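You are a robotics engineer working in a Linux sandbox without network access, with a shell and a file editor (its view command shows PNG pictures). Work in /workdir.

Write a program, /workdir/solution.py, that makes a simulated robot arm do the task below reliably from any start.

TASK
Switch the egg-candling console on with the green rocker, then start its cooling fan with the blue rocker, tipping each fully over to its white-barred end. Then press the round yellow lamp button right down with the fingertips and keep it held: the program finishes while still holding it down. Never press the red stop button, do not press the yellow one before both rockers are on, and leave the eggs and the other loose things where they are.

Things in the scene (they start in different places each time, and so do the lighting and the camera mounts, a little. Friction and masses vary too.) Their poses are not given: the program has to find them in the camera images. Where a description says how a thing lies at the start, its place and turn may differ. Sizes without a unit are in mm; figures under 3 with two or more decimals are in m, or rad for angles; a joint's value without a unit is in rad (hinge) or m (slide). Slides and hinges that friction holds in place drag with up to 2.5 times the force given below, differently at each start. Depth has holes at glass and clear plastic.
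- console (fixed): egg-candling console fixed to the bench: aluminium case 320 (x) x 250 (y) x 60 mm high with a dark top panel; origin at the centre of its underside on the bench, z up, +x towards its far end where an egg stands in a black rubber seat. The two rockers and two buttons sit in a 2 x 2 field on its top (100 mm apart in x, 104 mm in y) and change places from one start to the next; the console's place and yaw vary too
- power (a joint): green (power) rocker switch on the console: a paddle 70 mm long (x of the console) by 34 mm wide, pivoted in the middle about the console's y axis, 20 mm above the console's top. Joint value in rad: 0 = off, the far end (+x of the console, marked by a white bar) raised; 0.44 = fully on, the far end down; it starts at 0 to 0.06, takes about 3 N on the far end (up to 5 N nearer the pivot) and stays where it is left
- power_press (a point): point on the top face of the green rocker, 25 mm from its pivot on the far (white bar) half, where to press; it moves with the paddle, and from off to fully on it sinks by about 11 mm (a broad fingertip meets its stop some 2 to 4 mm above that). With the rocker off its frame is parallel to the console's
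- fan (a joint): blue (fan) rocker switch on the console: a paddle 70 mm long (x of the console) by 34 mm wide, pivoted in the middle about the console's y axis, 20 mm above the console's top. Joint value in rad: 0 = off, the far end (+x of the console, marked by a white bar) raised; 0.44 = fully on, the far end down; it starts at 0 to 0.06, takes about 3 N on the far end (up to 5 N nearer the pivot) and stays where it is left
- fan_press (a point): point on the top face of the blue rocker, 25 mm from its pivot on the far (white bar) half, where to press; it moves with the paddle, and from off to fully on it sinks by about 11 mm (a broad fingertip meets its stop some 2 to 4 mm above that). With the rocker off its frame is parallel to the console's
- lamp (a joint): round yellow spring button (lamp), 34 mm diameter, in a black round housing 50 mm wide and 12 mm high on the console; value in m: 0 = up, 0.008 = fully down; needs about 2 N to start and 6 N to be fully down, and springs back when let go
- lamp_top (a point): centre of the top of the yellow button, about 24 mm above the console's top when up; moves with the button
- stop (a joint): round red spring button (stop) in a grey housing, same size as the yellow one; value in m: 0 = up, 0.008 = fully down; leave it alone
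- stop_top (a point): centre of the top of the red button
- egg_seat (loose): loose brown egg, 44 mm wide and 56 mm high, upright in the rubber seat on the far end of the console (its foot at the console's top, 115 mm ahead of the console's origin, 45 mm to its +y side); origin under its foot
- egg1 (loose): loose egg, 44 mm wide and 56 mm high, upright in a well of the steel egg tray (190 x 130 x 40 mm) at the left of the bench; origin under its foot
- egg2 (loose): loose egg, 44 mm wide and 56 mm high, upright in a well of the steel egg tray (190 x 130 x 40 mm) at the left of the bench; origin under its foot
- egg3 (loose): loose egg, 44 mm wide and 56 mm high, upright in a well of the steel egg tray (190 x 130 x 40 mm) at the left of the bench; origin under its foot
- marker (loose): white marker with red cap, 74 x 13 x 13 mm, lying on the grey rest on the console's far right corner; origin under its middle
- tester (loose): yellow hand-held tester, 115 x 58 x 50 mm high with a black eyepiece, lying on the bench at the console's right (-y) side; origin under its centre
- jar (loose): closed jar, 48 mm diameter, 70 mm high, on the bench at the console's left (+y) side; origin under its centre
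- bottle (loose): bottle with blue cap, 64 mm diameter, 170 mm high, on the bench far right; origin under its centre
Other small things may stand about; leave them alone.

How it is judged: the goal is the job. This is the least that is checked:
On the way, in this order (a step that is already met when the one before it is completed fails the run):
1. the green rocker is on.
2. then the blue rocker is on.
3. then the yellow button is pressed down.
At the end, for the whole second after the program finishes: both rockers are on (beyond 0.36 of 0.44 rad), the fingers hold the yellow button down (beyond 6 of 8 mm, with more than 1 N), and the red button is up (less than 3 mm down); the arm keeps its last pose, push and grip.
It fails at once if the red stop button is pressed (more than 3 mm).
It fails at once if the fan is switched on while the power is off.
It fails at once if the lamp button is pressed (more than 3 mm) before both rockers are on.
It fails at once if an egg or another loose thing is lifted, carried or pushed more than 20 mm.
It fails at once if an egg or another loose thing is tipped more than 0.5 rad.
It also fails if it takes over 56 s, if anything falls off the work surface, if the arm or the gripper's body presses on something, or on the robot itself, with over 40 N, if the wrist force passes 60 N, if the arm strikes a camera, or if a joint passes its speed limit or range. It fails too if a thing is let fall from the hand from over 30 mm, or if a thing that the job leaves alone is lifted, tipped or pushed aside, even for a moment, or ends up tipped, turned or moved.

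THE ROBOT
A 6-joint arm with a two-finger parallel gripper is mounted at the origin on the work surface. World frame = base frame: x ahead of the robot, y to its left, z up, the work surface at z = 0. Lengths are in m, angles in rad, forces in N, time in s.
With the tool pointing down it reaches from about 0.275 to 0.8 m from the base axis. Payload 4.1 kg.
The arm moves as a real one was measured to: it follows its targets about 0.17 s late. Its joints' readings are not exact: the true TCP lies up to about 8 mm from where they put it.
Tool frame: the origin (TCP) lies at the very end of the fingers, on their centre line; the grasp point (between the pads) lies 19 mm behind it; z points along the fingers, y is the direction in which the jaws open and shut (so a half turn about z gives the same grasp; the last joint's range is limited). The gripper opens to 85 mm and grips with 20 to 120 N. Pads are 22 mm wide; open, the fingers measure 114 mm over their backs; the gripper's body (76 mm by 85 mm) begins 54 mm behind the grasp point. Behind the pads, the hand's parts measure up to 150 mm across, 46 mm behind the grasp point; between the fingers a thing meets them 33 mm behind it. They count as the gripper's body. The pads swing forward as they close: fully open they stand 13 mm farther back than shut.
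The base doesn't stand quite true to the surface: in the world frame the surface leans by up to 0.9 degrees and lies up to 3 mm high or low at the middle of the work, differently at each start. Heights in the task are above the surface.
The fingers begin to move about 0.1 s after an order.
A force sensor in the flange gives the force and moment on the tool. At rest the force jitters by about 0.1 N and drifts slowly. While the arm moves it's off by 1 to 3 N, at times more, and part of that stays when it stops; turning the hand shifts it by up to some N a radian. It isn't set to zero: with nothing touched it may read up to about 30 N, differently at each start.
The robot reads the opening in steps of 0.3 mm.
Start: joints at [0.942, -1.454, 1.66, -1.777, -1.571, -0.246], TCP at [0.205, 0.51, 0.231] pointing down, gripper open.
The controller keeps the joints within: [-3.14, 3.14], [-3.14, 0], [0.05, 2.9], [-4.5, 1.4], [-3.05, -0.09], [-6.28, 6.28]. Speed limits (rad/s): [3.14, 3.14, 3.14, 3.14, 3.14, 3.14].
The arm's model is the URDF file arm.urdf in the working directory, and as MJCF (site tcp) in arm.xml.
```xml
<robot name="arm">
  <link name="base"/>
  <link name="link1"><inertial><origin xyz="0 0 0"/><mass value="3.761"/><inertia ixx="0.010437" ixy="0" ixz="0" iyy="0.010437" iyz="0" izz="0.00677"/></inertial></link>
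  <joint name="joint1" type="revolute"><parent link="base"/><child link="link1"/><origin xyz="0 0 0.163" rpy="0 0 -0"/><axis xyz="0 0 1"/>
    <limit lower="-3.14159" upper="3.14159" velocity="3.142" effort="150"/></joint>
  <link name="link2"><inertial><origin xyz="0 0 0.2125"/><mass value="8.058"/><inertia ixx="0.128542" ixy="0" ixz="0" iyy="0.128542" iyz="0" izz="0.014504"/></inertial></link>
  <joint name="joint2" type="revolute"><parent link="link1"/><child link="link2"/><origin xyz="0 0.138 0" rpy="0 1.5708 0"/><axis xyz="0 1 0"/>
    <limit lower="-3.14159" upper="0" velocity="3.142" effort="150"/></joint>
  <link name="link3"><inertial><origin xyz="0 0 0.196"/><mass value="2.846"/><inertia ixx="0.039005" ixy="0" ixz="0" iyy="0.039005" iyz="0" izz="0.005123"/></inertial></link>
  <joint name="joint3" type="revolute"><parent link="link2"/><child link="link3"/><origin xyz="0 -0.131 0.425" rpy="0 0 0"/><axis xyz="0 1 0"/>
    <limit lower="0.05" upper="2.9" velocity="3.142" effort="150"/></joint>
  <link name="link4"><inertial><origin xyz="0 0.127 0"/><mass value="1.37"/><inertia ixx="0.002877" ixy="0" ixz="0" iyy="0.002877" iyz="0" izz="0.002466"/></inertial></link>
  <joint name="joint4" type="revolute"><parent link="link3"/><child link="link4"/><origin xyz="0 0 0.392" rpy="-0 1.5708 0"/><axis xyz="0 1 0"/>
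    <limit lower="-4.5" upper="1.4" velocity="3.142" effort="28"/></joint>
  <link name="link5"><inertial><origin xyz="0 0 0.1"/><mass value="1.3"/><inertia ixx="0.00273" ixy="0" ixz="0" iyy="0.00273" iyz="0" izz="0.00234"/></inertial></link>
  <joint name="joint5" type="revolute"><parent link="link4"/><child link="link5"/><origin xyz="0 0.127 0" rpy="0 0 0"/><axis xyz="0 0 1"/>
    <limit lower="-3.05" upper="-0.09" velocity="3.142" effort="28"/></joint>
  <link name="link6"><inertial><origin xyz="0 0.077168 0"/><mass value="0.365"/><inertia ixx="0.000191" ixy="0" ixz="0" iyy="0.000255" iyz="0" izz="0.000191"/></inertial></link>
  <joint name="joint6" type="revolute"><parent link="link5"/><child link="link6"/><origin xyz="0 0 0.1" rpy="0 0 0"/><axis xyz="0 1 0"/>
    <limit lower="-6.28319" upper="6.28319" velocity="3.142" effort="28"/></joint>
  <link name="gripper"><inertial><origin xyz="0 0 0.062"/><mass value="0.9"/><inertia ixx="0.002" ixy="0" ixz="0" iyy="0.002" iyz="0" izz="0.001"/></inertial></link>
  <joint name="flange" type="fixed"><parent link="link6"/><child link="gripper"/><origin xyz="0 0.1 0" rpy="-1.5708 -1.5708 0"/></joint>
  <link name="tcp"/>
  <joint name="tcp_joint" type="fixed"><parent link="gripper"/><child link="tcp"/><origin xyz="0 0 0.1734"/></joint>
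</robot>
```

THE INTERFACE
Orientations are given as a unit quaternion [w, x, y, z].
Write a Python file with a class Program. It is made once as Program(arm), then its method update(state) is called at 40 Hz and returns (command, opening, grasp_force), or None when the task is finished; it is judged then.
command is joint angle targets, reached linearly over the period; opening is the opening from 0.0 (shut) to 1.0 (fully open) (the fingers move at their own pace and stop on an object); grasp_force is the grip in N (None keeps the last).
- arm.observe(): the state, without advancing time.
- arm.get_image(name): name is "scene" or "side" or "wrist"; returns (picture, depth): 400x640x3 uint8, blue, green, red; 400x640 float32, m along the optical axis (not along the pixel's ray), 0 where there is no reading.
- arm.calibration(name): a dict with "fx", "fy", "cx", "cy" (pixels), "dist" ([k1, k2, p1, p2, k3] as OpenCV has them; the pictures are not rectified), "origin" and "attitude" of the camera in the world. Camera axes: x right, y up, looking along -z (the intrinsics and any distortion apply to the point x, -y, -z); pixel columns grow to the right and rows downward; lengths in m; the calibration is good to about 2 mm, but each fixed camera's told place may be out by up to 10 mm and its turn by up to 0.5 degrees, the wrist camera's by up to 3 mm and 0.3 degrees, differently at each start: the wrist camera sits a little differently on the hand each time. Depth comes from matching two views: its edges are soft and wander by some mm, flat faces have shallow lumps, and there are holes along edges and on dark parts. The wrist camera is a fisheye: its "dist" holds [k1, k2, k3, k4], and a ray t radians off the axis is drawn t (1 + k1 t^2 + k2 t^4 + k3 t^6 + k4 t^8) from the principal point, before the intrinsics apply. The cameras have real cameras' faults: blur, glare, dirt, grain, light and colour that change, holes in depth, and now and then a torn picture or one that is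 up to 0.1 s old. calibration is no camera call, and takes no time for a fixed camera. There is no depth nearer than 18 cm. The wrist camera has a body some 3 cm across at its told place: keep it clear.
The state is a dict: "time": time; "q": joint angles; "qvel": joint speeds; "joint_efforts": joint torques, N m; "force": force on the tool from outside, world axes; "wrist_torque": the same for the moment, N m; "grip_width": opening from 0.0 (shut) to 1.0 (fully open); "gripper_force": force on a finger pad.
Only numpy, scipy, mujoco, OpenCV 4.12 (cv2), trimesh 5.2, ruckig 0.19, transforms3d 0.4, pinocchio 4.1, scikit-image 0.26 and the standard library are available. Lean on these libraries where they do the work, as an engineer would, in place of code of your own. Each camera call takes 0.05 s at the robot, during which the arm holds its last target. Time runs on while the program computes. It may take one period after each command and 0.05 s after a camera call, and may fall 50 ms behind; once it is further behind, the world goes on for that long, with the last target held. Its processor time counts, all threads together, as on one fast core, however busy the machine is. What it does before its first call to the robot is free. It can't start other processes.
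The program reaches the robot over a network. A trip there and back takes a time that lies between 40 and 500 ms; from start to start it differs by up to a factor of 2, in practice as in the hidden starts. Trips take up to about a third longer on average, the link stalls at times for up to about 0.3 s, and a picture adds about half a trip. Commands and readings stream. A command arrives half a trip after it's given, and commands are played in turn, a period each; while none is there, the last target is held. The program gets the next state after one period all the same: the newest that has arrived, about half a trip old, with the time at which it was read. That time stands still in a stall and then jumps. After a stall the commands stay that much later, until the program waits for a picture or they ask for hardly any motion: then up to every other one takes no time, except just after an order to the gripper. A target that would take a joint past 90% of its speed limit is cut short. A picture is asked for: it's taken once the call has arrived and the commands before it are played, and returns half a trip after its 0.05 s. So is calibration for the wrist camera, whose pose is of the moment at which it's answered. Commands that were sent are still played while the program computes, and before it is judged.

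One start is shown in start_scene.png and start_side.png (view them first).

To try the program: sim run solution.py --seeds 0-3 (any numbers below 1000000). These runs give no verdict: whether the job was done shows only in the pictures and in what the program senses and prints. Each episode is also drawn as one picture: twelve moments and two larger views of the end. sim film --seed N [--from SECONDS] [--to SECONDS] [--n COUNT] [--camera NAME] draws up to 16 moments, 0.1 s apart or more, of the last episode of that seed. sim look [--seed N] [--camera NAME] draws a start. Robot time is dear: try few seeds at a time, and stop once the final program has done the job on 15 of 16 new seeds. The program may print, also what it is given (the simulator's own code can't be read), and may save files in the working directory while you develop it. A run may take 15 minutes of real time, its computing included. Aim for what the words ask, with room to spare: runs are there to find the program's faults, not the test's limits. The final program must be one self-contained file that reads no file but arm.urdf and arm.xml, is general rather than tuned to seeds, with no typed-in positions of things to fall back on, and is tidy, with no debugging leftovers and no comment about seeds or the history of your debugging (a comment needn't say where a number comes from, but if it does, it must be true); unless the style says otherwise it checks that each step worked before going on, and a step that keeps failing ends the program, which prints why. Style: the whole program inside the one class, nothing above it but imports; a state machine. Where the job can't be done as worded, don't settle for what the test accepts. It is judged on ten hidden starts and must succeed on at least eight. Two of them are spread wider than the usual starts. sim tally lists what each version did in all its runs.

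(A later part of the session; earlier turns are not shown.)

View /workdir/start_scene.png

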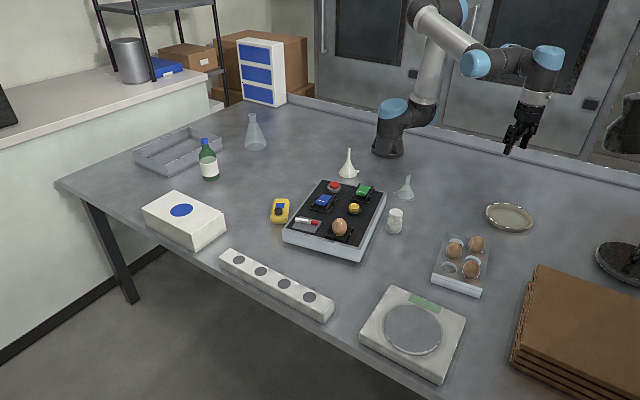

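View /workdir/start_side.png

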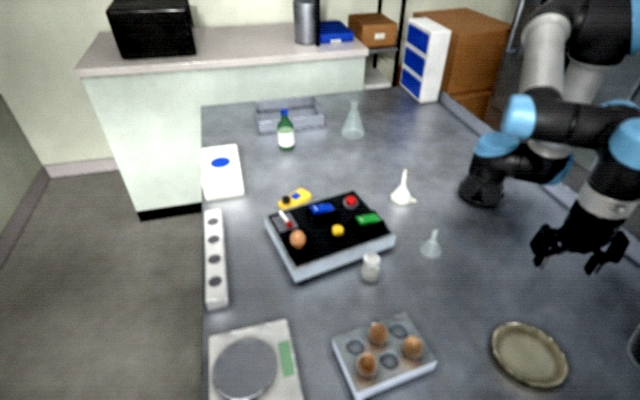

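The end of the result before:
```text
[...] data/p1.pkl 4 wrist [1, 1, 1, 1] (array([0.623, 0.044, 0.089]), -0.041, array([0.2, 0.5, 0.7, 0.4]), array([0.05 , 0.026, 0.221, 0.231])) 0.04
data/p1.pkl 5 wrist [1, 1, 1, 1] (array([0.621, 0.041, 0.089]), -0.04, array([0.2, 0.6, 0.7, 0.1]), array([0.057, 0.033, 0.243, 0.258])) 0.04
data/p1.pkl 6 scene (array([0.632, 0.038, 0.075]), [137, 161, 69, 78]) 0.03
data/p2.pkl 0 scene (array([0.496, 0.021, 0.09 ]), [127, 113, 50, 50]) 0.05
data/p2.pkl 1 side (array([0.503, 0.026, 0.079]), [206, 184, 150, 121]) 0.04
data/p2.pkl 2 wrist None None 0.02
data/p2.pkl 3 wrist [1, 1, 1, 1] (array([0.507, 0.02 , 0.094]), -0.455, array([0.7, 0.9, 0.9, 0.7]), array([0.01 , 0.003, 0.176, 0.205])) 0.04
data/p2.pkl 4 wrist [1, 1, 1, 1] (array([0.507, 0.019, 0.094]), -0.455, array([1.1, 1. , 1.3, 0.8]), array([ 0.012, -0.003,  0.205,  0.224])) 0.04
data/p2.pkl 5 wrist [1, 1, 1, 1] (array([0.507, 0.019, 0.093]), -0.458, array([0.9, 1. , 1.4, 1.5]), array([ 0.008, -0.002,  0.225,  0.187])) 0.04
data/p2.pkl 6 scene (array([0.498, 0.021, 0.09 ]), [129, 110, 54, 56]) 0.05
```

```bash
cd /workdir; cat solution.py devtail.py > dev.py; sim run dev.py --seeds 0-1; cat > lg.py <<'E'
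import pickle,sys,numpy as np
pics,log=pickle.load(open(sys.argv[1],'rb'));k=int(sys.argv[2])
for i,(st,s,p,c,pr) in enumerate(log):
    if (s in('PRESS','HOLD','RELEASE','DONE') or (i>15 and any(l[1]=='PRESS' for l in log[i-15:i]))) and i%k==0:
        print(f"{st['time']:.2f} {s} {pr[0]} z {1e3*(p[2]-pr[1]):.2f} c {1e3*(c[2]-pr[1]):.2f} F {st['force'][0]:.1f} {st['force'][1]:.1f} {st['force'][2]-pr[2]:.1f} g {st['grip_width']:.3f}")
E
python lg.py data/r03.pkl 4
```

```text
seed 0: ran (55.07 s, 0.07 s of it while the program computed)
  peaks (forces smoothed over 0.04 s; joint_speed as a share of its limit): {'wrist_N': 9.22, 'joint_speed': 0.38}
  printed:
      4.7 s  green rocker at 0.01 rad, blue rocker at 0.00 rad
     53.0 s  FAILED: out of time in state PRESS
seed 1: ran (55.06 s)
  peaks (forces smoothed over 0.04 s; joint_speed as a share of its limit): {'wrist_N': 8.77, 'joint_speed': 0.38}
  printed:
      4.1 s  green rocker at 0.06 rad, blue rocker at 0.03 rad
     53.0 s  FAILED: out of time in state PRESS
seed 0 drawn, picture: /workdir/pics/film_5_0.png
seed 1 drawn, picture: /workdir/pics/film_5_1.png
2 run
7.02 PRESS green z 21.76 c 21.25 F 6.2 11.6 -0.0 g 0.000
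7.12 PRESS green z 21.66 c 19.75 F 6.3 11.5 0.0 g 0.000
7.21 PRESS green z 21.61 c 18.25 F 6.1 11.6 0.2 g 0.000
7.31 PRESS green z 21.03 c 16.75 F 6.7 11.5 -0.0 g 0.000
7.41 PRESS green z 19.86 c 15.25 F 6.3 11.5 0.2 g 0.000
7.52 PRESS green z 18.32 c 13.75 F 7.0 11.4 -0.0 g 0.000
7.62 PRESS green z 16.84 c 12.25 F 6.9 11.6 -0.1 g 0.000
7.72 PRESS green z 15.35 c 10.75 F 7.1 11.9 -0.2 g 0.000
7.82 PRESS green z 13.85 c 9.25 F 7.0 12.0 -0.1 g 0.000
7.92 PRESS green z 12.35 c 7.75 F 6.8 12.5 0.4 g 0.000
8.02 PRESS green z 10.85 c 6.25 F 6.6 11.0 0.2 g 0.000
8.12 PRESS green z 9.47 c 4.75 F 6.5 11.5 3.6 g -0.000
8.22 PRESS green z 8.24 c 3.63 F 8.0 10.5 4.2 g 0.000
8.32 PRESS green z 6.88 c 3.63 F 8.6 10.2 4.3 g 0.000
8.42 PRESS green z 5.41 c 3.63 F 8.6 10.2 4.1 g 0.000
8.52 PRESS green z 4.54 c 3.55 F 8.8 10.4 3.5 g 0.000
8.62 PRESS green z 4.25 c 3.25 F 8.9 9.8 3.6 g 0.000
8.72 PRESS green z 4.16 c 3.10 F 9.1 10.1 3.8 g 0.000
8.82 PRESS green z 4.01 c 2.95 F 9.0 10.4 3.4 g 0.000
8.92 PRESS green z 3.84 c 2.80 F 9.3 10.1 3.8 g 0.000
9.02 PRESS green z 3.69 c 2.65 F 9.4 10.1 3.9 g 0.000
9.12 PRESS green z 3.53 c 2.50 F 9.3 9.7 3.6 g 0.000
9.22 PRESS green z 3.36 c 2.35 F 9.4 9.6 3.8 g 0.000
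9.32 PRESS green z 3.22 c 2.20 F 9.5 9.9 3.7 g 0.000
9.42 PRESS green z 3.06 c 2.05 F 9.7 9.9 3.8 g 0.000
9.52 PRESS green z 2.92 c 1.90 F 9.3 9.9 3.8 g 0.000
9.62 PRESS green z 2.79 c 1.75 F 9.7 9.8 4.3 g 0.000
9.72 PRESS green z 2.65 c 1.60 F 9.2 9.7 4.4 g 0.000
9.82 PRESS green z 2.52 c 1.45 F 9.4 9.8 4.6 g -0.000
9.91 PRESS green z 2.40 c 1.38 F 9.2 9.6 5.0 g -0.000
10.02 PRESS green z 2.28 c 1.23 F 8.9 9.6 5.3 g -0.000
10.12 PRESS green z 2.15 c 1.08 F 9.7 9.5 5.4 g -0.000
10.22 PRESS green z 2.03 c 1.00 F 9.3 9.5 5.3 g -0.000
10.32 PRESS green z 1.92 c 0.85 F 9.5 9.3 5.4 g -0.000
10.42 PRESS green z 1.82 c 0.78 F 9.6 9.5 5.7 g -0.000
10.52 PRESS green z 1.71 c 0.70 F 9.8 9.7 5.4 g -0.000
10.62 PRESS green z 1.61 c 0.55 F 9.9 9.5 5.6 g -0.000
10.71 PRESS green z 1.52 c 0.48 F 10.0 9.4 5.4 g -0.000
10.81 PRESS green z 1.43 c 0.40 F 10.0 9.4 5.7 g -0.000
10.92 PRESS green z 1.32 c 0.25 F 10.3 9.5 5.6 g -0.000
11.02 PRESS green z 1.22 c 0.18 F 10.3 9.5 5.4 g -0.000
11.12 PRESS green z 1.13 c 0.10 F 10.0 9.3 5.4 g -0.000
11.22 PRESS green z 1.03 c 0.03 F 10.0 9.7 4.9 g -0.000
11.32 PRESS green z 0.95 c -0.12 F 10.1 9.2 5.2 g -0.000
11.42 PRESS green z 0.86 c -0.20 F 10.2 9.0 5.3 g -0.000
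11.51 PRESS green z 0.79 c -0.27 F 10.5 9.4 5.1 g -0.000
11.62 PRESS green z 0.70 c -0.35 F 10.3 9.4 5.2 g -0.000
11.72 PRESS green z 0.61 c -0.42 F 10.5 9.4 5.3 g -0.000
11.82 PRESS green z 0.50 c -0.57 F 10.9 9.2 5.0 g -0.000
11.92 PRESS green z 0.43 c -0.65 F 11.1 9.3 5.3 g -0.000
12.02 PRESS green z 0.36 c -0.65 F 11.0 9.3 5.0 g -0.000
12.12 PRESS green z 0.26 c -0.80 F 11.2 9.4 5.1 g -0.000
12.22 PRESS green z 0.18 c -0.87 F 10.9 9.5 5.1 g -0.000
12.31 PRESS green z 0.12 c -0.95 F 10.9 9.4 5.2 g -0.000
12.42 PRESS green z 0.03 c -1.02 F 10.9 9.5 4.9 g -0.000
12.52 PRESS green z -0.04 c -1.10 F 11.4 9.5 4.9 g -0.000
12.62 PRESS green z -0.12 c -1.17 F 11.4 9.4 5.3 g -0.000
12.72 PRESS green z -0.19 c -1.25 F 11.2 9.6 4.8 g -0.000
12.82 PRESS green z -0.26 c -1.32 F 11.4 9.4 4.9 g -0.000
12.92 PRESS green z -0.34 c -1.40 F 11.4 9.3 5.0 g -0.000
13.02 PRESS green z -0.40 c -1.47 F 11.9 9.4 5.2 g -0.000
13.12 PRESS green z -0.48 c -1.55 F 11.7 9.3 5.1 g -0.000
13.22 PRESS green z -0.55 c -1.62 F 11.6 9.3 5.2 g -0.000
13.32 PRESS green z -0.63 c -1.70 F 11.9 9.0 5.1 g -0.000
13.42 PRESS green z -0.70 c -1.77 F 11.6 9.3 5.1 g -0.000
13.52 PRESS green z -0.78 c -1.85 F 11.6 9.5 5.3 g -0.000
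13.62 PRESS green z -0.85 c -1.92 F 11.6 9.4 5.1 g -0.000
13.72 PRESS green z -0.92 c -1.92 F 11.5 9.3 5.0 g -0.000
13.82 PRESS green z -1.00 c -2.07 F 11.9 9.1 5.0 g -0.000
13.92 PRESS green z -1.06 c -2.07 F 11.5 9.3 5.0 g -0.000
14.02 PRESS green z -1.14 c -2.15 F 11.7 9.3 5.3 g -0.000
14.12 PRESS green z -1.21 c -2.22 F 11.9 9.0 5.2 g -0.000
14.22 PRESS green z -1.28 c -2.30 F 11.7 9.2 5.1 g -0.000
14.32 PRESS green z -1.35 c -2.37 F 11.6 9.4 5.1 g -0.000
14.42 PRESS green z -1.42 c -2.45 F 11.9 9.6 5.2 g -0.000
14.51 PRESS green z -1.47 c -2.52 F 11.8 9.5 5.2 g -0.000
14.62 PRESS green z -1.56 c -2.60 F 11.9 9.1 5.0 g -0.000
14.72 PRESS green z -1.64 c -2.67 F 11.9 9.0 5.0 g -0.000
14.82 PRESS green z -1.68 c -2.75 F 11.8 9.2 4.8 g -0.000
14.92 PRESS green z -1.77 c -2.82 F 12.1 9.0 4.7 g -0.000
15.02 PRESS green z -1.83 c -2.90 F 11.6 9.1 4.7 g -0.000
15.12 PRESS green z -1.89 c -2.90 F 11.9 9.1 4.7 g -0.000
15.22 PRESS green z -1.96 c -2.97 F 11.9 9.1 5.1 g -0.000
15.32 PRESS green z -1.99 c -3.05 F 11.7 9.0 5.9 g -0.000
15.42 PRESS green z -2.02 c -3.05 F 10.8 9.0 6.4 g -0.000
15.52 PRESS green z -2.02 c -3.05 F 10.9 8.8 6.9 g -0.000
15.62 PRESS green z -2.05 c -3.12 F 11.0 9.0 7.4 g -0.000
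15.72 PRESS green z -2.04 c -3.12 F 11.0 9.2 7.3 g -0.000
15.82 PRESS green z -2.06 c -3.12 F 10.7 9.0 7.8 g -0.000
15.92 PRESS green z -2.07 c -3.12 F 10.5 9.0 8.0 g -0.000
16.02 PRESS green z -2.07 c -3.12 F 10.5 9.2 8.1 g -0.000
16.11 PRESS green z -2.06 c -3.12 F 10.5 9.0 7.8 g -0.000
16.22 PRESS green z -2.07 c -3.12 F 10.5 9.2 8.3 g -0.000
16.32 PRESS green z -2.08 c -3.12 F 10.3 9.3 8.1 g -0.000
16.42 PRESS green z -2.08 c -3.12 F 10.6 8.9 8.1 g -0.000
16.52 PRESS green z -2.08 c -3.12 F 10.4 9.3 8.4 g -0.000
16.62 PRESS green z -2.08 c -3.12 F 10.5 9.1 8.3 g -0.000
16.72 PRESS green z -2.08 c -3.12 F 10.5 9.4 8.4 g -0.000
16.82 PRESS green z -2.08 c -3.12 F 10.7 9.3 8.0 g -0.000
16.92 PRESS green z -2.07 c -3.12 F 10.5 9.2 8.2 g -0.000
17.02 PRESS green z -2.07 c -3.12 F 10.7 9.4 8.0 g -0.000
17.12 PRESS green z -2.07 c -3.12 F 10.6 9.2 8.1 g -0.000
17.22 PRESS green z -2.08 c -3.12 F 10.6 9.2 8.0 g -0.000
17.32 PRESS green z -2.08 c -3.12 F 10.7 9.0 8.0 g -0.000
17.42 PRESS green z -2.07 c -3.12 F 10.5 9.1 7.9 g -0.000
17.52 PRESS green z -2.08 c -3.12 F 10.4 9.2 8.2 g -0.000
17.62 PRESS green z -2.07 c -3.12 F 10.6 9.1 8.0 g -0.000
17.72 PRESS green z -2.07 c -3.12 F 10.3 9.6 7.9 g -0.000
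17.82 PRESS green z -2.07 c -3.12 F 10.3 9.1 8.2 g -0.000
17.92 PRESS green z -2.08 c -3.12 F 10.4 9.2 8.2 g -0.000
18.02 PRESS green z -2.08 c -3.12 F 10.2 9.2 7.9 g -0.000
18.12 PRESS green z -2.07 c -3.12 F 10.7 9.3 8.1 g -0.000
18.22 PRESS green z -2.07 c -3.12 F 10.6 9.1 8.1 g -0.000
18.31 PRESS green z -2.08 c -3.12 F 10.4 9.0 8.4 g -0.000
18.42 PRESS green z -2.08 c -3.12 F 10.6 9.2 7.9 g -0.000
18.52 PRESS green z -2.08 c -3.12 F 10.6 9.1 8.2 g -0.000
18.62 PRESS green z -2.08 c -3.12 F 10.3 9.1 8.3 g -0.000
18.72 PRESS green z -2.07 c -3.12 F 10.5 9.2 8.2 g -0.000
18.82 PRESS green z -2.07 c -3.12 F 10.4 9.3 8.1 g -0.000
18.92 PRESS green z -2.08 c -3.12 F 10.4 9.3 7.9 g -0.000
19.02 PRESS green z -2.07 c -3.12 F 10.5 9.0 8.1 g -0.000
19.12 PRESS green z -2.08 c -3.12 F 10.6 9.3 8.2 g -0.000
19.22 PRESS green z -2.07 c -3.12 F 10.6 9.4 8.0 g -0.000
19.32 PRESS green z -2.08 c -3.12 F 10.6 9.2 8.0 g -0.000
19.41 PRESS green z -2.06 c -3.12 F 10.4 9.3 8.3 g -0.000
19.52 PRESS green z -2.06 c -3.12 F 10.5 9.2 8.3 g -0.000
19.62 PRESS green z -2.08 c -3.12 F 10.6 9.2 8.3 g -0.000
19.72 PRESS green z -2.07 c -3.12 F 10.4 9.2 8.4 g -0.000
19.82 PRESS green z -2.07 c -3.12 F 10.4 9.1 8.2 g -0.000
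19.92 PRESS green z -2.08 c -3.12 F 10.6 9.2 8.0 g -0.000
20.02 PRESS green z -2.07 c -3.12 F 10.5 9.3 8.0 g -0.000
20.12 PRESS green z -2.08 c -3.12 F 10.3 9.2 8.3 g -0.000
20.21 PRESS green z -2.07 c -3.12 F 10.6 9.3 8.0 g -0.000
20.32 PRESS green z -2.07 c -3.12 F 10.6 9.1 8.4 g -0.000
20.42 PRESS green z -2.07 c -3.12 F 10.5 9.2 8.2 g -0.000
20.52 PRESS green z -2.08 c -3.12 F 10.4 9.2 8.2 g -0.000
20.62 PRESS green z -2.07 c -3.12 F 10.5 9.3 8.0 g -0.000
20.72 PRESS green z -2.07 c -3.12 F 10.5 9.2 8.2 g -0.000
20.82 PRESS green z -2.08 c -3.12 F 10.7 9.2 8.1 g -0.000
20.91 PRESS green z -2.07 c -3.12 F 10.6 9.3 8.1 g -0.000
21.01 PRESS green z -2.08 c -3.12 F 10.4 9.2 8.0 g -0.000
21.12 PRESS green z -2.08 c -3.12 F 10.4 9.5 7.8 g -0.000
21.22 PRESS green z -2.07 c -3.12 F 10.8 9.1 8.2 g -0.000
21.32 PRESS green z -2.08 c -3.12 F 10.5 9.4 7.6 g -0.000
21.42 PRESS green z -2.08 c -3.12 F 10.4 9.3 8.0 g -0.000
21.52 PRESS green z -2.08 c -3.12 F 10.6 9.1 8.4 g -0.000
21.62 PRESS green z -2.07 c -3.12 F 10.6 9.3 8.1 g -0.000
21.72 PRESS green z -2.08 c -3.12 F 10.9 9.3 8.1 g -0.000
21.81 PRESS green z -2.07 c -3.12 F 10.5 9.2 8.0 g -0.000
21.92 PRESS green z -2.08 c -3.12 F 10.5 9.2 8.3 g -0.000
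22.02 PRESS green z -2.08 c -3.12 F 10.7 9.2 8.1 g -0.000
22.12 PRESS green z -2.06 c -3.12 F 10.7 9.1 8.1 g -0.000
22.22 PRESS green z -2.07 c -3.12 F 10.7 9.2 8.2 g -0.000
22.32 PRESS green z -2.06 c -3.12 F 10.5 9.4 8.2 g -0.000
22.41 PRESS green z -2.08 c -3.12 F 10.8 9.3 8.1 g -0.000
22.51 PRESS green z -2.07 c -3.12 F 10.6 9.5 8.2 g -0.000
22.62 PRESS green z -2.07 c -3.12 F 10.6 9.3 8.1 g -0.000
22.72 PRESS green z -2.08 c -3.12 F 10.6 9.2 8.3 g -0.000
22.82 PRESS green z -2.08 c -3.12 F 10.8 9.5 7.8 g -0.000
22.92 PRESS green z -2.08 c -3.12 F 10.6 9.2 8.1 g -0.000
23.02 PRESS green z -2.07 c -3.12 F 10.6 9.2 8.3 g -0.000
23.11 PRESS green z -2.07 c -3.12 F 10.6 9.3 8.1 g -0.000
23.22 PRESS green z -2.08 c -3.12 F 10.6 9.4 8.0 g -0.000
23.32 PRESS green z -2.08 c -3.12 F 10.6 9.4 8.2 g -0.000
23.42 PRESS green z -2.06 c -3.12 F 10.4 9.4 8.1 g -0.000
23.52 PRESS green z -2.09 c -3.12 F 10.4 9.5 8.1 g -0.000
23.62 PRESS green z -2.08 c -3.12 F 10.4 9.3 8.0 g -0.000
23.72 PRESS green z -2.08 c -3.12 F 10.5 9.5 8.1 g -0.000
23.82 PRESS green z -2.09 c -3.12 F 10.4 9.2 8.0 g -0.000
23.92 PRESS green z -2.07 c -3.12 F 10.5 9.2 8.2 g -0.000
24.02 PRESS green z -2.08 c -3.12 F 10.4 9.4 7.9 g -0.000
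24.11 PRESS green z -2.08 c -3.12 F 10.7 9.4 8.3 g -0.000
24.22 PRESS green z -2.09 c -3.12 F 10.7 9.4 8.3 g -0.000
24.31 PRESS green z -2.08 c -3.12 F 10.4 9.2 8.0 g -0.000
24.42 PRESS green z -2.07 c -3.12 F 10.5 9.3 8.1 g -0.000
24.52 PRESS green z -2.08 c -3.12 F 10.5 9.3 8.2 g -0.000
24.62 PRESS green z -2.06 c -3.12 F 10.5 9.5 8.0 g -0.000
24.72 PRESS green z -2.08 c -3.12 F 10.5 9.2 7.9 g -0.000
24.82 PRESS green z -2.07 c -3.12 F 10.4 9.2 8.1 g -0.000
24.91 PRESS green z -2.08 c -3.12 F 10.3 9.2 8.2 g -0.000
25.01 PRESS green z -2.08 c -3.12 F 10.2 9.3 8.3 g -0.000
25.12 PRESS green z -2.08 c -3.12 F 10.4 8.9 8.2 g -0.000
25.22 PRESS green z -2.07 c -3.12 F 10.6 9.1 8.2 g -0.000
25.32 PRESS green z -2.08 c -3.12 F 10.7 9.2 8.0 g -0.000
25.42 PRESS green z -2.07 c -3.12 F 10.7 9.3 8.1 g -0.000
25.52 PRESS green z -2.08 c -3.12 F 10.6 9.5 7.9 g -0.000
25.62 PRESS green z -2.08 c -3.12 F 10.7 9.2 7.9 g -0.000
25.72 PRESS green z -2.08 c -3.12 F 10.3 9.5 7.9 g -0.000
25.82 PRESS green z -2.07 c -3.12 F 10.3 9.2 8.1 g -0.000
25.92 PRESS green z -2.08 c -3.12 F 10.6 9.3 8.0 g -0.000
26.02 PRESS green z -2.07 c -3.12 F 10.6 9.2 8.0 g -0.000
26.12 PRESS green z -2.08 c -3.12 F 10.4 9.2 8.1 g -0.000
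26.22 PRESS green z -2.07 c -3.12 F 10.4 9.3 8.0 g -0.000
26.32 PRESS green z -2.07 c -3.12 F 10.5 9.1 8.1 g -0.000
26.41 PRESS green z -2.08 c -3.12 F 10.5 9.2 7.9 g -0.000
26.52 PRESS green z -2.07 c -3.12 F 10.4 9.4 8.1 g -0.000
26.62 PRESS green z -2.08 c -3.12 F 10.6 9.2 7.9 g -0.000
26.72 PRESS green z -2.07 c -3.12 F 10.7 9.2 8.1 g -0.000
26.82 PRESS green z -2.08 c -3.12 F 10.7 9.1 8.1 g -0.000
26.92 PRESS green z -2.08 c -3.12 F 10.6 9.2 8.0 g -0.000
26.92 PRESS green z -2.08 c -3.12 F 10.6 9.2 8.0 g -0.000
26.92 PRESS green z -2.08 c -3.12 F 10.6 9.2 8.0 g -0.000
27.22 PRESS green z -2.08 c -3.12 F 10.5 9.1 8.0 g -0.000
27.32 PRESS green z -2.07 c -3.12 F 10.4 9.3 8.1 g -0.000
27.42 PRESS green z -2.07 c -3.12 F 10.5 9.2 8.3 g -0.000
27.52 PRESS green z -2.07 c -3.12 F 10.6 9.4 8.2 g -0.000
27.62 PRESS green z -2.08 c -3.12 F 10.4 9.4 8.1 g -0.000
27.72 PRESS green z -2.07 c -3.12 F 10.6 9.2 7.9 g -0.000
27.82 PRESS green z -2.07 c -3.12 F 10.7 9.2 8.2 g -0.000
27.91 PRESS green z -2.07 c -3.12 F 10.6 9.0 8.1 g -0.000
28.02 PRESS green z -2.07 c -3.12 F 10.4 9.4 7.9 g -0.000
28.12 PRESS green z -2.08 c -3.12 F 10.3 9.2 8.1 g -0.000
28.22 PRESS green z -2.08 c -3.12 F 10.4 9.3 8.1 g -0.000
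28.32 PRESS green z -2.08 c -3.12 F 10.4 9.4 7.9 g -0.000
28.41 PRESS green z -2.08 c -3.12 F 10.6 9.2 8.2 g -0.000
28.52 PRESS green z -2.09 c -3.12 F 10.5 9.0 8.3 g -0.000
28.62 PRESS green z -2.08 c -3.12 F 10.5 9.3 8.1 g -0.000
28.72 PRESS green z -2.08 c -3.12 F 10.6 9.2 8.3 g -0.000
28.82 PRESS green z -2.08 c -3.12 F 10.6 9.0 7.9 g -0.000
28.92 PRESS green z -2.07 c -3.12 F 10.4 8.9 8.0 g -0.000
29.02 PRESS green z -2.08 c -3.12 F 10.7 9.3 8.4 g -0.000
29.12 PRESS green z -2.07 c -3.12 F 10.7 9.2 8.0 g -0.000
29.22 PRESS green z -2.08 c -3.12 F 10.7 9.1 7.7 g -0.000
29.32 PRESS green z -2.08 c -3.12 F 10.6 9.3 8.3 g -0.000
29.42 PRESS green z -2.07 c -3.12 F 10.7 9.2 8.3 g -0.000
29.52 PRESS green z -2.08 c -3.12 F 10.5 9.4 8.3 g -0.000
29.62 PRESS green z -2.07 c -3.12 F 10.3 9.2 8.1 g -0.000
29.72 PRESS green z -2.08 c -3.12 F 10.4 9.1 8.1 g -0.000
29.82 PRESS green z -2.08 c -3.12 F 10.4 9.5 8.2 g -0.000
29.92 PRESS green z -2.08 c -3.12 F 10.5 9.3 8.2 g -0.000
30.02 PRESS green z -2.08 c -3.12 F 10.5 9.3 8.0 g -0.000
30.12 PRESS green z -2.07 c -3.12 F 10.7 9.2 7.9 g -0.000
30.15 PRESS green z -2.07 c -3.12 F 10.4 9.0 8.2 g -0.000
30.15 PRESS green z -2.07 c -3.12 F 10.4 9.0 8.2 g -0.000
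30.42 PRESS green z -2.08 c -3.12 F 10.7 9.2 8.0 g -0.000
30.52 PRESS green z -2.08 c -3.12 F 10.7 9.1 8.1 g -0.000
30.62 PRESS green z -2.07 c -3.12 F 10.5 9.4 8.5 g -0.000
30.72 PRESS green z -2.08 c -3.12 F 10.4 9.4 8.1 g -0.000
30.82 PRESS green z -2.07 c -3.12 F 10.5 9.1 8.1 g -0.000
30.92 PRESS green z -2.08 c -3.12 F 10.6 9.2 8.1 g -0.000
31.02 PRESS green z -2.08 c -3.12 F 10.6 9.3 8.1 g -0.000
31.11 PRESS green z -2.07 c -3.12 F 10.6 9.1 8.0 g -0.000
31.22 PRESS green z -2.07 c -3.12 F 10.6 9.2 8.3 g -0.000
31.32 PRESS green z -2.07 c -3.12 F 10.6 9.3 8.3 g -0.000
31.42 PRESS green z -2.07 c -3.12 F 10.8 9.2 8.2 g -0.000
31.52 PRESS green z -2.07 c -3.12 F 10.7 9.1 8.1 g -0.000
31.62 PRESS green z -2.08 c -3.12 F 10.6 9.0 8.2 g -0.000
31.72 PRESS green z -2.08 c -3.12 F 10.7 9.3 8.1 g -0.000
31.82 PRESS green z -2.08 c -3.12 F 10.8 9.2 8.3 g -0.000
31.92 PRESS green z -2.07 c -3.12 F 10.5 9.4 8.2 g -0.000
32.02 PRESS green z -2.07 c -3.12 F 10.6 9.1 8.3 g -0.000
32.12 PRESS green z -2.07 c -3.12 F 10.5 9.4 8.1 g -0.000
32.22 PRESS green z -2.08 c -3.12 F 10.8 9.2 8.2 g -0.000
32.32 PRESS green z -2.07 c -3.12 F 10.7 9.2 8.2 g -0.000
32.42 PRESS green z -2.07 c -3.12 F 10.5 9.2 8.1 g -0.000
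32.52 PRESS green z -2.07 c -3.12 F 10.6 9.3 8.0 g -0.000
32.62 PRESS green z -2.08 c -3.12 F 10.7 9.0 8.1 g -0.000
32.72 PRESS green z -2.08 c -3.12 F 10.5 9.2 8.0 g -0.000
32.82 PRESS green z -2.08 c -3.12 F 10.7 9.3 8.2 g -0.000
32.92 PRESS green z -2.08 c -3.12 F 10.6 9.0 8.1 g -0.000
33.02 PRESS green z -2.08 c -3.12 F 10.4 9.2 8.1 g -0.000
33.12 PRESS green z -2.08 c -3.12 F 10.7 9.3 8.3 g -0.000
33.22 PRESS green z -2.08 c -3.12 F 10.7 9.3 8.5 g -0.000
33.32 PRESS green z -2.08 c -3.12 F 10.6 8.9 8.4 g -0.000
33.42 PRESS green z -2.07 c -3.12 F 10.7 9.1 8.1 g -0.000
33.52 PRESS green z -2.07 c -3.12 F 10.7 9.2 8.0 g -0.000
33.61 PRESS green z -2.07 c -3.12 F 10.6 9.1 8.4 g -0.000
33.72 PRESS green z -2.07 c -3.12 F 10.9 9.3 8.2 g -0.000
33.81 PRESS green z -2.08 c -3.12 F 10.6 9.3 8.2 g -0.000
33.92 PRESS green z -2.07 c -3.12 F 10.5 8.9 8.3 g -0.000
34.02 PRESS green z -2.07 c -3.12 F 10.4 9.3 8.2 g -0.000
34.12 PRESS green z -2.07 c -3.12 F 10.7 9.2 8.3 g -0.000
34.22 PRESS green z -2.08 c -3.12 F 10.5 9.2 8.2 g -0.000
34.32 PRESS green z -2.07 c -3.12 F 10.6 9.1 7.9 g -0.000
34.41 PRESS green z -2.08 c -3.12 F 10.8 9.4 8.2 g -0.000
34.52 PRESS green z -2.08 c -3.12 F 10.7 9.1 8.2 g -0.000
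34.62 PRESS green z -2.08 c -3.12 F 10.7 9.3 8.1 g -0.000
34.72 PRESS green z -2.07 c -3.12 F 10.5 9.1 8.4 g -0.000
34.82 PRESS green z -2.08 c -3.12 F 10.4 9.1 8.2 g -0.000
34.92 PRESS green z -2.09 c -3.12 F 10.7 9.2 8.2 g -0.000
35.02 PRESS green z -2.08 c -3.12 F 10.6 9.1 8.1 g -0.000
35.12 PRESS green z -2.08 c -3.12 F 10.9 9.2 8.2 g -0.000
35.22 PRESS green z -2.07 c -3.12 F 10.5 9.2 7.9 g -0.000
35.32 PRESS green z -2.08 c -3.12 F 10.7 9.2 8.0 g -0.000
35.42 PRESS green z -2.07 c -3.12 F 10.5 9.3 8.2 g -0.000
35.52 PRESS green z -2.07 c -3.12 F 10.6 9.2 8.1 g -0.000
35.62 PRESS green z -2.07 c -3.12 F 10.5 9.2 8.2 g -0.000
35.72 PRESS green z -2.07 c -3.12 F 10.5 9.0 8.1 g -0.000
35.82 PRESS green z -2.08 c -3.12 F 10.4 9.2 8.2 g -0.000
35.92 PRESS green z -2.08 c -3.12 F 10.4 9.3 8.3 g -0.000
36.02 PRESS green z -2.07 c -3.12 F 10.5 9.0 8.1 g -0.000
36.12 PRESS green z -2.07 c -3.12 F 10.6 9.2 8.3 g -0.000
36.22 PRESS green z -2.07 c -3.12 F 10.5 9.2 8.5 g -0.000
36.32 PRESS green z -2.08 c -3.12 F 10.6 9.3 8.3 g -0.000
36.42 PRESS green z -2.08 c -3.12 F 10.5 9.4 8.1 g -0.000
36.52 PRESS green z -2.08 c -3.12 F 10.8 9.0 8.1 g -0.000
36.62 PRESS green z -2.07 c -3.12 F 10.5 9.3 8.4 g -0.000
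36.72 PRESS green z -2.07 c -3.12 F 10.6 9.2 8.2 g -0.000
36.82 PRESS green z -2.08 c -3.12 F 10.8 9.1 8.1 g -0.000
36.92 PRESS green z -2.08 c -3.12 F 10.7 9.3 8.4 g -0.000
37.02 PRESS green z -2.08 c -3.12 F 10.6 9.3 8.3 g -0.000
37.12 PRESS green z -2.08 c -3.12 F 10.7 9.3 8.0 g -0.000
37.22 PRESS green z -2.08 c -3.12 F 10.7 9.1 8.3 g -0.000
37.32 PRESS green z -2.07 c -3.12 F 10.7 9.1 8.3 g -0.000
37.42 PRESS green z -2.07 c -3.12 F 10.5 9.4 8.3 g -0.000
37.51 PRESS green z -2.08 c -3.12 F 10.6 9.2 8.1 g -0.000
37.62 PRESS green z -2.07 c -3.12 F 10.7 9.2 8.2 g -0.000
37.72 PRESS green z -2.07 c -3.12 F 10.6 9.2 8.1 g -0.000
37.82 PRESS green z -2.08 c -3.12 F 10.7 9.0 8.2 g -0.000
37.92 PRESS green z -2.07 c -3.12 F 10.4 9.2 8.3 g -0.000
38.02 PRESS green z -2.08 c -3.12 F 10.6 9.1 8.1 g -0.000
38.12 PRESS green z -2.08 c -3.12 F 10.4 9.1 8.0 g -0.000
38.22 PRESS green z -2.09 c -3.12 F 10.7 8.9 8.2 g -0.000
38.32 PRESS green z -2.07 c -3.12 F 10.6 9.3 8.3 g -0.000
38.42 PRESS green z -2.07 c -3.12 F 10.7 9.1 8.3 g -0.000
38.52 PRESS green z -2.08 c -3.12 F 10.5 9.0 8.2 g -0.000
38.62 PRESS green z -2.08 c -3.12 F 10.6 9.1 8.4 g -0.000
38.72 PRESS green z -2.08 c -3.12 F 10.6 9.4 8.6 g -0.000
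38.82 PRESS green z -2.07 c -3.12 F 10.8 9.3 8.1 g -0.000
38.92 PRESS green z -2.07 c -3.12 F 10.7 9.2 8.3 g -0.000
39.02 PRESS green z -2.08 c -3.12 F 10.5 9.1 8.3 g -0.000
39.12 PRESS green z -2.08 c -3.12 F 10.7 9.1 8.2 g -0.000
39.22 PRESS green z -2.08 c -3.12 F 10.5 9.2 8.3 g -0.000
39.32 PRESS green z -2.07 c -3.12 F 10.5 9.2 8.3 g -0.000
39.42 PRESS green z -2.07 c -3.12 F 10.6 9.2 8.2 g -0.000
39.52 PRESS green z -2.08 c -3.12 F 10.4 9.3 8.2 g -0.000
39.62 PRESS green z -2.07 c -3.12 F 10.9 8.9 8.6 g -0.000
39.72 PRESS green z -2.07 c -3.12 F 10.5 9.2 8.3 g -0.000
39.82 PRESS green z -2.07 c -3.12 F 10.8 9.3 8.5 g -0.000
39.92 PRESS green z -2.08 c -3.12 F 10.8 9.3 8.2 g -0.000
40.01 PRESS green z -2.08 c -3.12 F 10.5 9.1 8.2 g -0.000
40.12 PRESS green z -2.08 c -3.12 F 10.6 9.1 8.3 g -0.000
40.22 PRESS green z -2.08 c -3.12 F 10.5 9.3 8.3 g -0.000
40.32 PRESS green z -2.08 c -3.12 F 10.6 8.8 8.2 g -0.000
40.41 PRESS green z -2.07 c -3.12 F 10.4 9.3 8.2 g -0.000
40.52 PRESS green z -2.07 c -3.12 F 10.7 9.2 8.2 g -0.000
40.62 PRESS green z -2.08 c -3.12 F 10.6 9.2 8.2 g -0.000
40.71 PRESS green z -2.07 c -3.12 F 10.5 9.2 8.2 g -0.000
40.82 PRESS green z -2.07 c -3.12 F 11.0 9.5 8.4 g -0.000
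40.92 PRESS green z -2.07 c -3.12 F 10.8 9.3 8.4 g -0.000
41.01 PRESS green z -2.07 c -3.12 F 10.5 9.4 8.3 g -0.000
41.12 PRESS green z -2.08 c -3.12 F 10.6 9.5 8.4 g -0.000
41.21 PRESS green z -2.07 c -3.12 F 10.6 9.1 8.2 g -0.000
41.32 PRESS green z -2.07 c -3.12 F 10.6 9.3 8.4 g -0.000
41.42 PRESS green z -2.07 c -3.12 F 10.6 9.2 8.3 g -0.000
41.52 PRESS green z -2.07 c -3.12 F 10.7 9.4 8.2 g -0.000
41.61 PRESS green z -2.08 c -3.12 F 10.7 9.3 8.4 g -0.000
41.72 PRESS green z -2.07 c -3.12 F 11.0 9.4 8.1 g -0.000
41.82 PRESS green z -2.07 c -3.12 F 10.6 9.1 8.2 g -0.000
41.92 PRESS green z -2.07 c -3.12 F 10.7 9.2 8.2 g -0.000
42.02 PRESS green z -2.07 c -3.12 F 10.9 9.4 8.0 g -0.000
42.12 PRESS green z -2.07 c -3.12 F 10.7 9.3 8.1 g -0.000
42.22 PRESS green z -2.08 c -3.12 F 10.5 9.5 8.2 g -0.000
42.32 PRESS green z -2.08 c -3.12 F 10.8 9.2 8.1 g -0.000
42.42 PRESS green z -2.08 c -3.12 F 10.4 9.1 8.1 g -0.000
42.52 PRESS green z -2.08 c -3.12 F 10.8 9.5 8.4 g -0.000
42.62 PRESS green z -2.08 c -3.12 F 10.7 9.3 8.2 g -0.000
42.72 PRESS green z -2.07 c -3.12 F 10.6 9.4 8.2 g -0.000
42.82 PRESS green z -2.07 c -3.12 F 10.9 9.3 8.0 g -0.000
42.92 PRESS green z -2.08 c -3.12 F 10.6 9.0 8.3 g -0.000
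43.01 PRESS green z -2.08 c -3.12 F 10.3 9.3 8.3 g -0.000
43.12 PRESS green z -2.08 c -3.12 F 10.5 9.1 8.4 g -0.000
43.22 PRESS green z -2.08 c -3.12 F 10.6 9.1 8.4 g -0.000
43.32 PRESS green z -2.07 c -3.12 F 10.5 9.4 8.2 g -0.000
43.42 PRESS green z -2.07 c -3.12 F 10.7 9.2 8.1 g -0.000
43.52 PRESS green z -2.07 c -3.12 F 10.6 9.3 8.1 g -0.000
43.62 PRESS green z -2.07 c -3.12 F 10.9 9.2 8.5 g -0.000
43.72 PRESS green z -2.07 c -3.12 F 10.4 9.0 8.2 g -0.000
43.82 PRESS green z -2.08 c -3.12 F 10.8 9.5 8.3 g -0.000
43.92 PRESS green z -2.07 c -3.12 F 10.7 9.3 8.1 g -0.000
44.02 PRESS green z -2.07 c -3.12 F 10.5 9.0 8.4 g -0.000
44.12 PRESS green z -2.07 c -3.12 F 10.7 9.1 8.3 g -0.000
44.22 PRESS green z -2.07 c -3.12 F 10.8 9.2 8.1 g -0.000
44.32 PRESS green z -2.08 c -3.12 F 10.6 9.2 8.2 g -0.000
44.42 PRESS green z -2.07 c -3.12 F 10.5 9.1 8.3 g -0.000
44.52 PRESS green z -2.08 c -3.12 F 10.7 9.4 8.3 g -0.000
44.62 PRESS green z -2.08 c -3.12 F 10.7 9.3 8.3 g -0.000
44.72 PRESS green z -2.08 c -3.12 F 10.7 9.4 8.2 g -0.000
44.82 PRESS green z -2.07 c -3.12 F 10.8 9.1 8.5 g -0.000
44.92 PRESS green z -2.08 c -3.12 F 10.5 9.4 8.2 g -0.000
45.02 PRESS green z -2.08 c -3.12 F 10.6 9.1 8.2 g -0.000
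45.12 PRESS green z -2.07 c -3.12 F 10.7 9.3 8.3 g -0.000
45.21 PRESS green z -2.08 c -3.12 F 10.7 9.2 8.3 g -0.000
45.32 PRESS green z -2.07 c -3.12 F 10.6 9.4 7.9 g -0.000
45.42 PRESS green z -2.07 c -3.12 F 10.5 9.2 8.3 g -0.000
45.52 PRESS green z -2.07 c -3.12 F 10.5 9.2 8.1 g -0.000
45.61 PRESS green z -2.07 c -3.12 F 10.4 9.1 8.2 g -0.000
45.72 PRESS green z -2.08 c -3.12 F 10.9 9.6 8.2 g -0.000
45.82 PRESS green z -2.07 c -3.12 F 10.4 9.4 8.2 g -0.000
45.92 PRESS green z -2.08 c -3.12 F 10.6 9.4 8.1 g -0.000
46.02 PRESS green z -2.08 c -3.12 F 10.8 9.2 8.3 g -0.000
46.12 PRESS green z -2.08 c -3.12 F 10.5 9.1 8.4 g -0.000
46.22 PRESS green z -2.08 c -3.12 F 11.0 9.3 8.3 g -0.000
46.32 PRESS green z -2.06 c -3.12 F 10.6 9.0 8.1 g -0.000
46.42 PRESS green z -2.08 c -3.12 F 10.4 9.1 8.1 g -0.000
46.52 PRESS green z -2.08 c -3.12 F 10.5 9.3 8.2 g -0.000
46.62 PRESS green z -2.08 c -3.12 F 10.4 9.1 8.1 g -0.000
46.72 PRESS green z -2.08 c -3.12 F 10.6 9.1 8.4 g -0.000
46.82 PRESS green z -2.08 c -3.12 F 10.6 9.4 8.1 g -0.000
46.92 PRESS green z -2.07 c -3.12 F 10.6 9.3 8.2 g -0.000
47.01 PRESS green z -2.08 c -3.12 F 10.6 9.3 8.1 g -0.000
47.12 PRESS green z -2.08 c -3.12 F 10.7 9.0 8.1 g -0.000
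47.22 PRESS green z -2.07 c -3.12 F 10.7 9.4 8.3 g -0.000
47.32 PRESS green z -2.07 c -3.12 F 10.4 9.3 8.2 g -0.000
47.42 PRESS green z -2.07 c -3.12 F 10.8 9.3 8.3 g -0.000
47.52 PRESS green z -2.08 c -3.12 F 10.8 9.0 8.1 g -0.000
47.62 PRESS green z -2.08 c -3.12 F 10.7 9.1 8.2 g -0.000
47.71 PRESS green z -2.08 c -3.12 F 10.4 9.3 8.2 g -0.000
47.82 PRESS green z -2.08 c -3.12 F 10.6 9.2 8.2 g -0.000
47.92 PRESS green z -2.08 c -3.12 F 10.6 9.1 8.0 g -0.000
48.02 PRESS green z -2.08 c -3.12 F 10.8 9.3 8.1 g -0.000
48.12 PRESS green z -2.07 c -3.12 F 10.4 9.4 8.4 g -0.000
48.22 PRESS green z -2.06 c -3.12 F 10.7 9.4 8.2 g -0.000
48.31 PRESS green z -2.07 c -3.12 F 10.7 9.1 8.2 g -0.000
48.42 PRESS green z -2.07 c -3.12 F 10.6 9.2 8.1 g -0.000
48.52 PRESS green z -2.08 c -3.12 F 10.8 9.3 8.1 g -0.000
48.62 PRESS green z -2.07 c -3.12 F 10.7 9.1 8.3 g -0.000
48.72 PRESS green z -2.08 c -3.12 F 10.4 9.0 8.1 g -0.000
48.82 PRESS green z -2.07 c -3.12 F 10.7 9.1 8.2 g -0.000
48.92 PRESS green z -2.07 c -3.12 F 10.6 9.3 8.0 g -0.000
49.02 PRESS green z -2.07 c -3.12 F 10.5 9.3 8.2 g -0.000
49.12 PRESS green z -2.08 c -3.12 F 10.7 9.3 8.4 g -0.000
49.22 PRESS green z -2.08 c -3.12 F 10.5 9.2 8.2 g -0.000
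49.32 PRESS green z -2.07 c -3.12 F 10.3 9.2 8.4 g -0.000
49.42 PRESS green z -2.08 c -3.12 F 10.7 9.4 8.6 g -0.000
49.52 PRESS green z -2.07 c -3.12 F 10.6 9.1 8.3 g -0.000
49.62 PRESS green z -2.07 c -3.12 F 10.6 9.1 8.3 g -0.000
49.72 PRESS green z -2.08 c -3.12 F 10.4 9.3 8.3 g -0.000
49.82 PRESS green z -2.08 c -3.12 F 10.6 9.3 8.4 g -0.000
49.92 PRESS green z -2.07 c -3.12 F 10.7 9.3 8.1 g -0.000
50.01 PRESS green z -2.08 c -3.12 F 10.6 9.3 8.1 g -0.000
50.12 PRESS green z -2.08 c -3.12 F 10.9 9.3 8.3 g -0.000
50.22 PRESS green z -2.07 c -3.12 F 10.4 9.4 8.1 g -0.000
50.32 PRESS green z -2.08 c -3.12 F 10.9 9.4 8.3 g -0.000
50.42 PRESS green z -2.08 c -3.12 F 10.5 9.2 8.0 g -0.000
50.52 PRESS green z -2.07 c -3.12 F 10.7 9.4 8.1 g -0.000
50.62 PRESS green z -2.08 c -3.12 F 10.7 9.4 8.0 g -0.000
50.72 PRESS green z -2.07 c -3.12 F 10.6 9.3 7.9 g -0.000
50.73 PRESS green z -2.08 c -3.12 F 10.4 9.3 8.3 g -0.000
50.92 PRESS green z -2.07 c -3.12 F 10.6 9.4 8.3 g -0.000
51.02 PRESS green z -2.08 c -3.12 F 10.7 9.4 8.1 g -0.000
51.12 PRESS green z -2.07 c -3.12 F 10.4 9.2 8.5 g -0.000
51.22 PRESS green z -2.08 c -3.12 F 10.7 9.3 8.4 g -0.000
51.32 PRESS green z -2.06 c -3.12 F 10.6 9.1 8.1 g -0.000
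51.42 PRESS green z -2.07 c -3.12 F 10.5 9.3 8.4 g -0.000
51.52 PRESS green z -2.08 c -3.12 F 10.6 9.4 8.3 g -0.000
51.62 PRESS green z -2.07 c -3.12 F 10.7 9.3 8.3 g -0.000
51.72 PRESS green z -2.07 c -3.12 F 10.8 9.3 8.5 g -0.000
51.82 PRESS green z -2.09 c -3.12 F 10.6 9.2 8.2 g -0.000
51.91 PRESS green z -2.08 c -3.12 F 10.5 9.4 8.3 g -0.000
52.02 PRESS green z -2.08 c -3.12 F 10.6 9.1 8.3 g -0.000
52.12 PRESS green z -2.07 c -3.12 F 10.5 9.1 8.1 g -0.000
52.22 PRESS green z -2.07 c -3.12 F 10.8 9.2 8.0 g -0.000
52.32 PRESS green z -2.08 c -3.12 F 10.6 9.1 8.0 g -0.000
52.42 PRESS green z -2.08 c -3.12 F 10.6 9.2 8.2 g -0.000
52.52 PRESS green z -2.08 c -3.12 F 10.9 9.4 8.2 g -0.000
52.62 PRESS green z -2.08 c -3.12 F 10.6 9.2 8.2 g -0.000
52.72 PRESS green z -2.08 c -3.12 F 10.6 9.2 8.0 g -0.000
52.82 PRESS green z -2.07 c -3.12 F 10.8 9.2 8.3 g -0.000
52.92 PRESS green z -2.07 c -3.12 F 10.6 9.2 8.1 g -0.000
53.01 FAILED green z -2.08 c -3.11 F 10.5 9.4 8.0 g -0.000
53.12 FAILED green z -2.09 c -1.54 F 10.7 9.3 8.2 g -0.000
53.22 FAILED green z -2.07 c 5.52 F 10.9 8.9 8.1 g -0.000
53.32 FAILED green z -1.87 c 16.53 F 11.4 9.3 3.8 g -0.000
```

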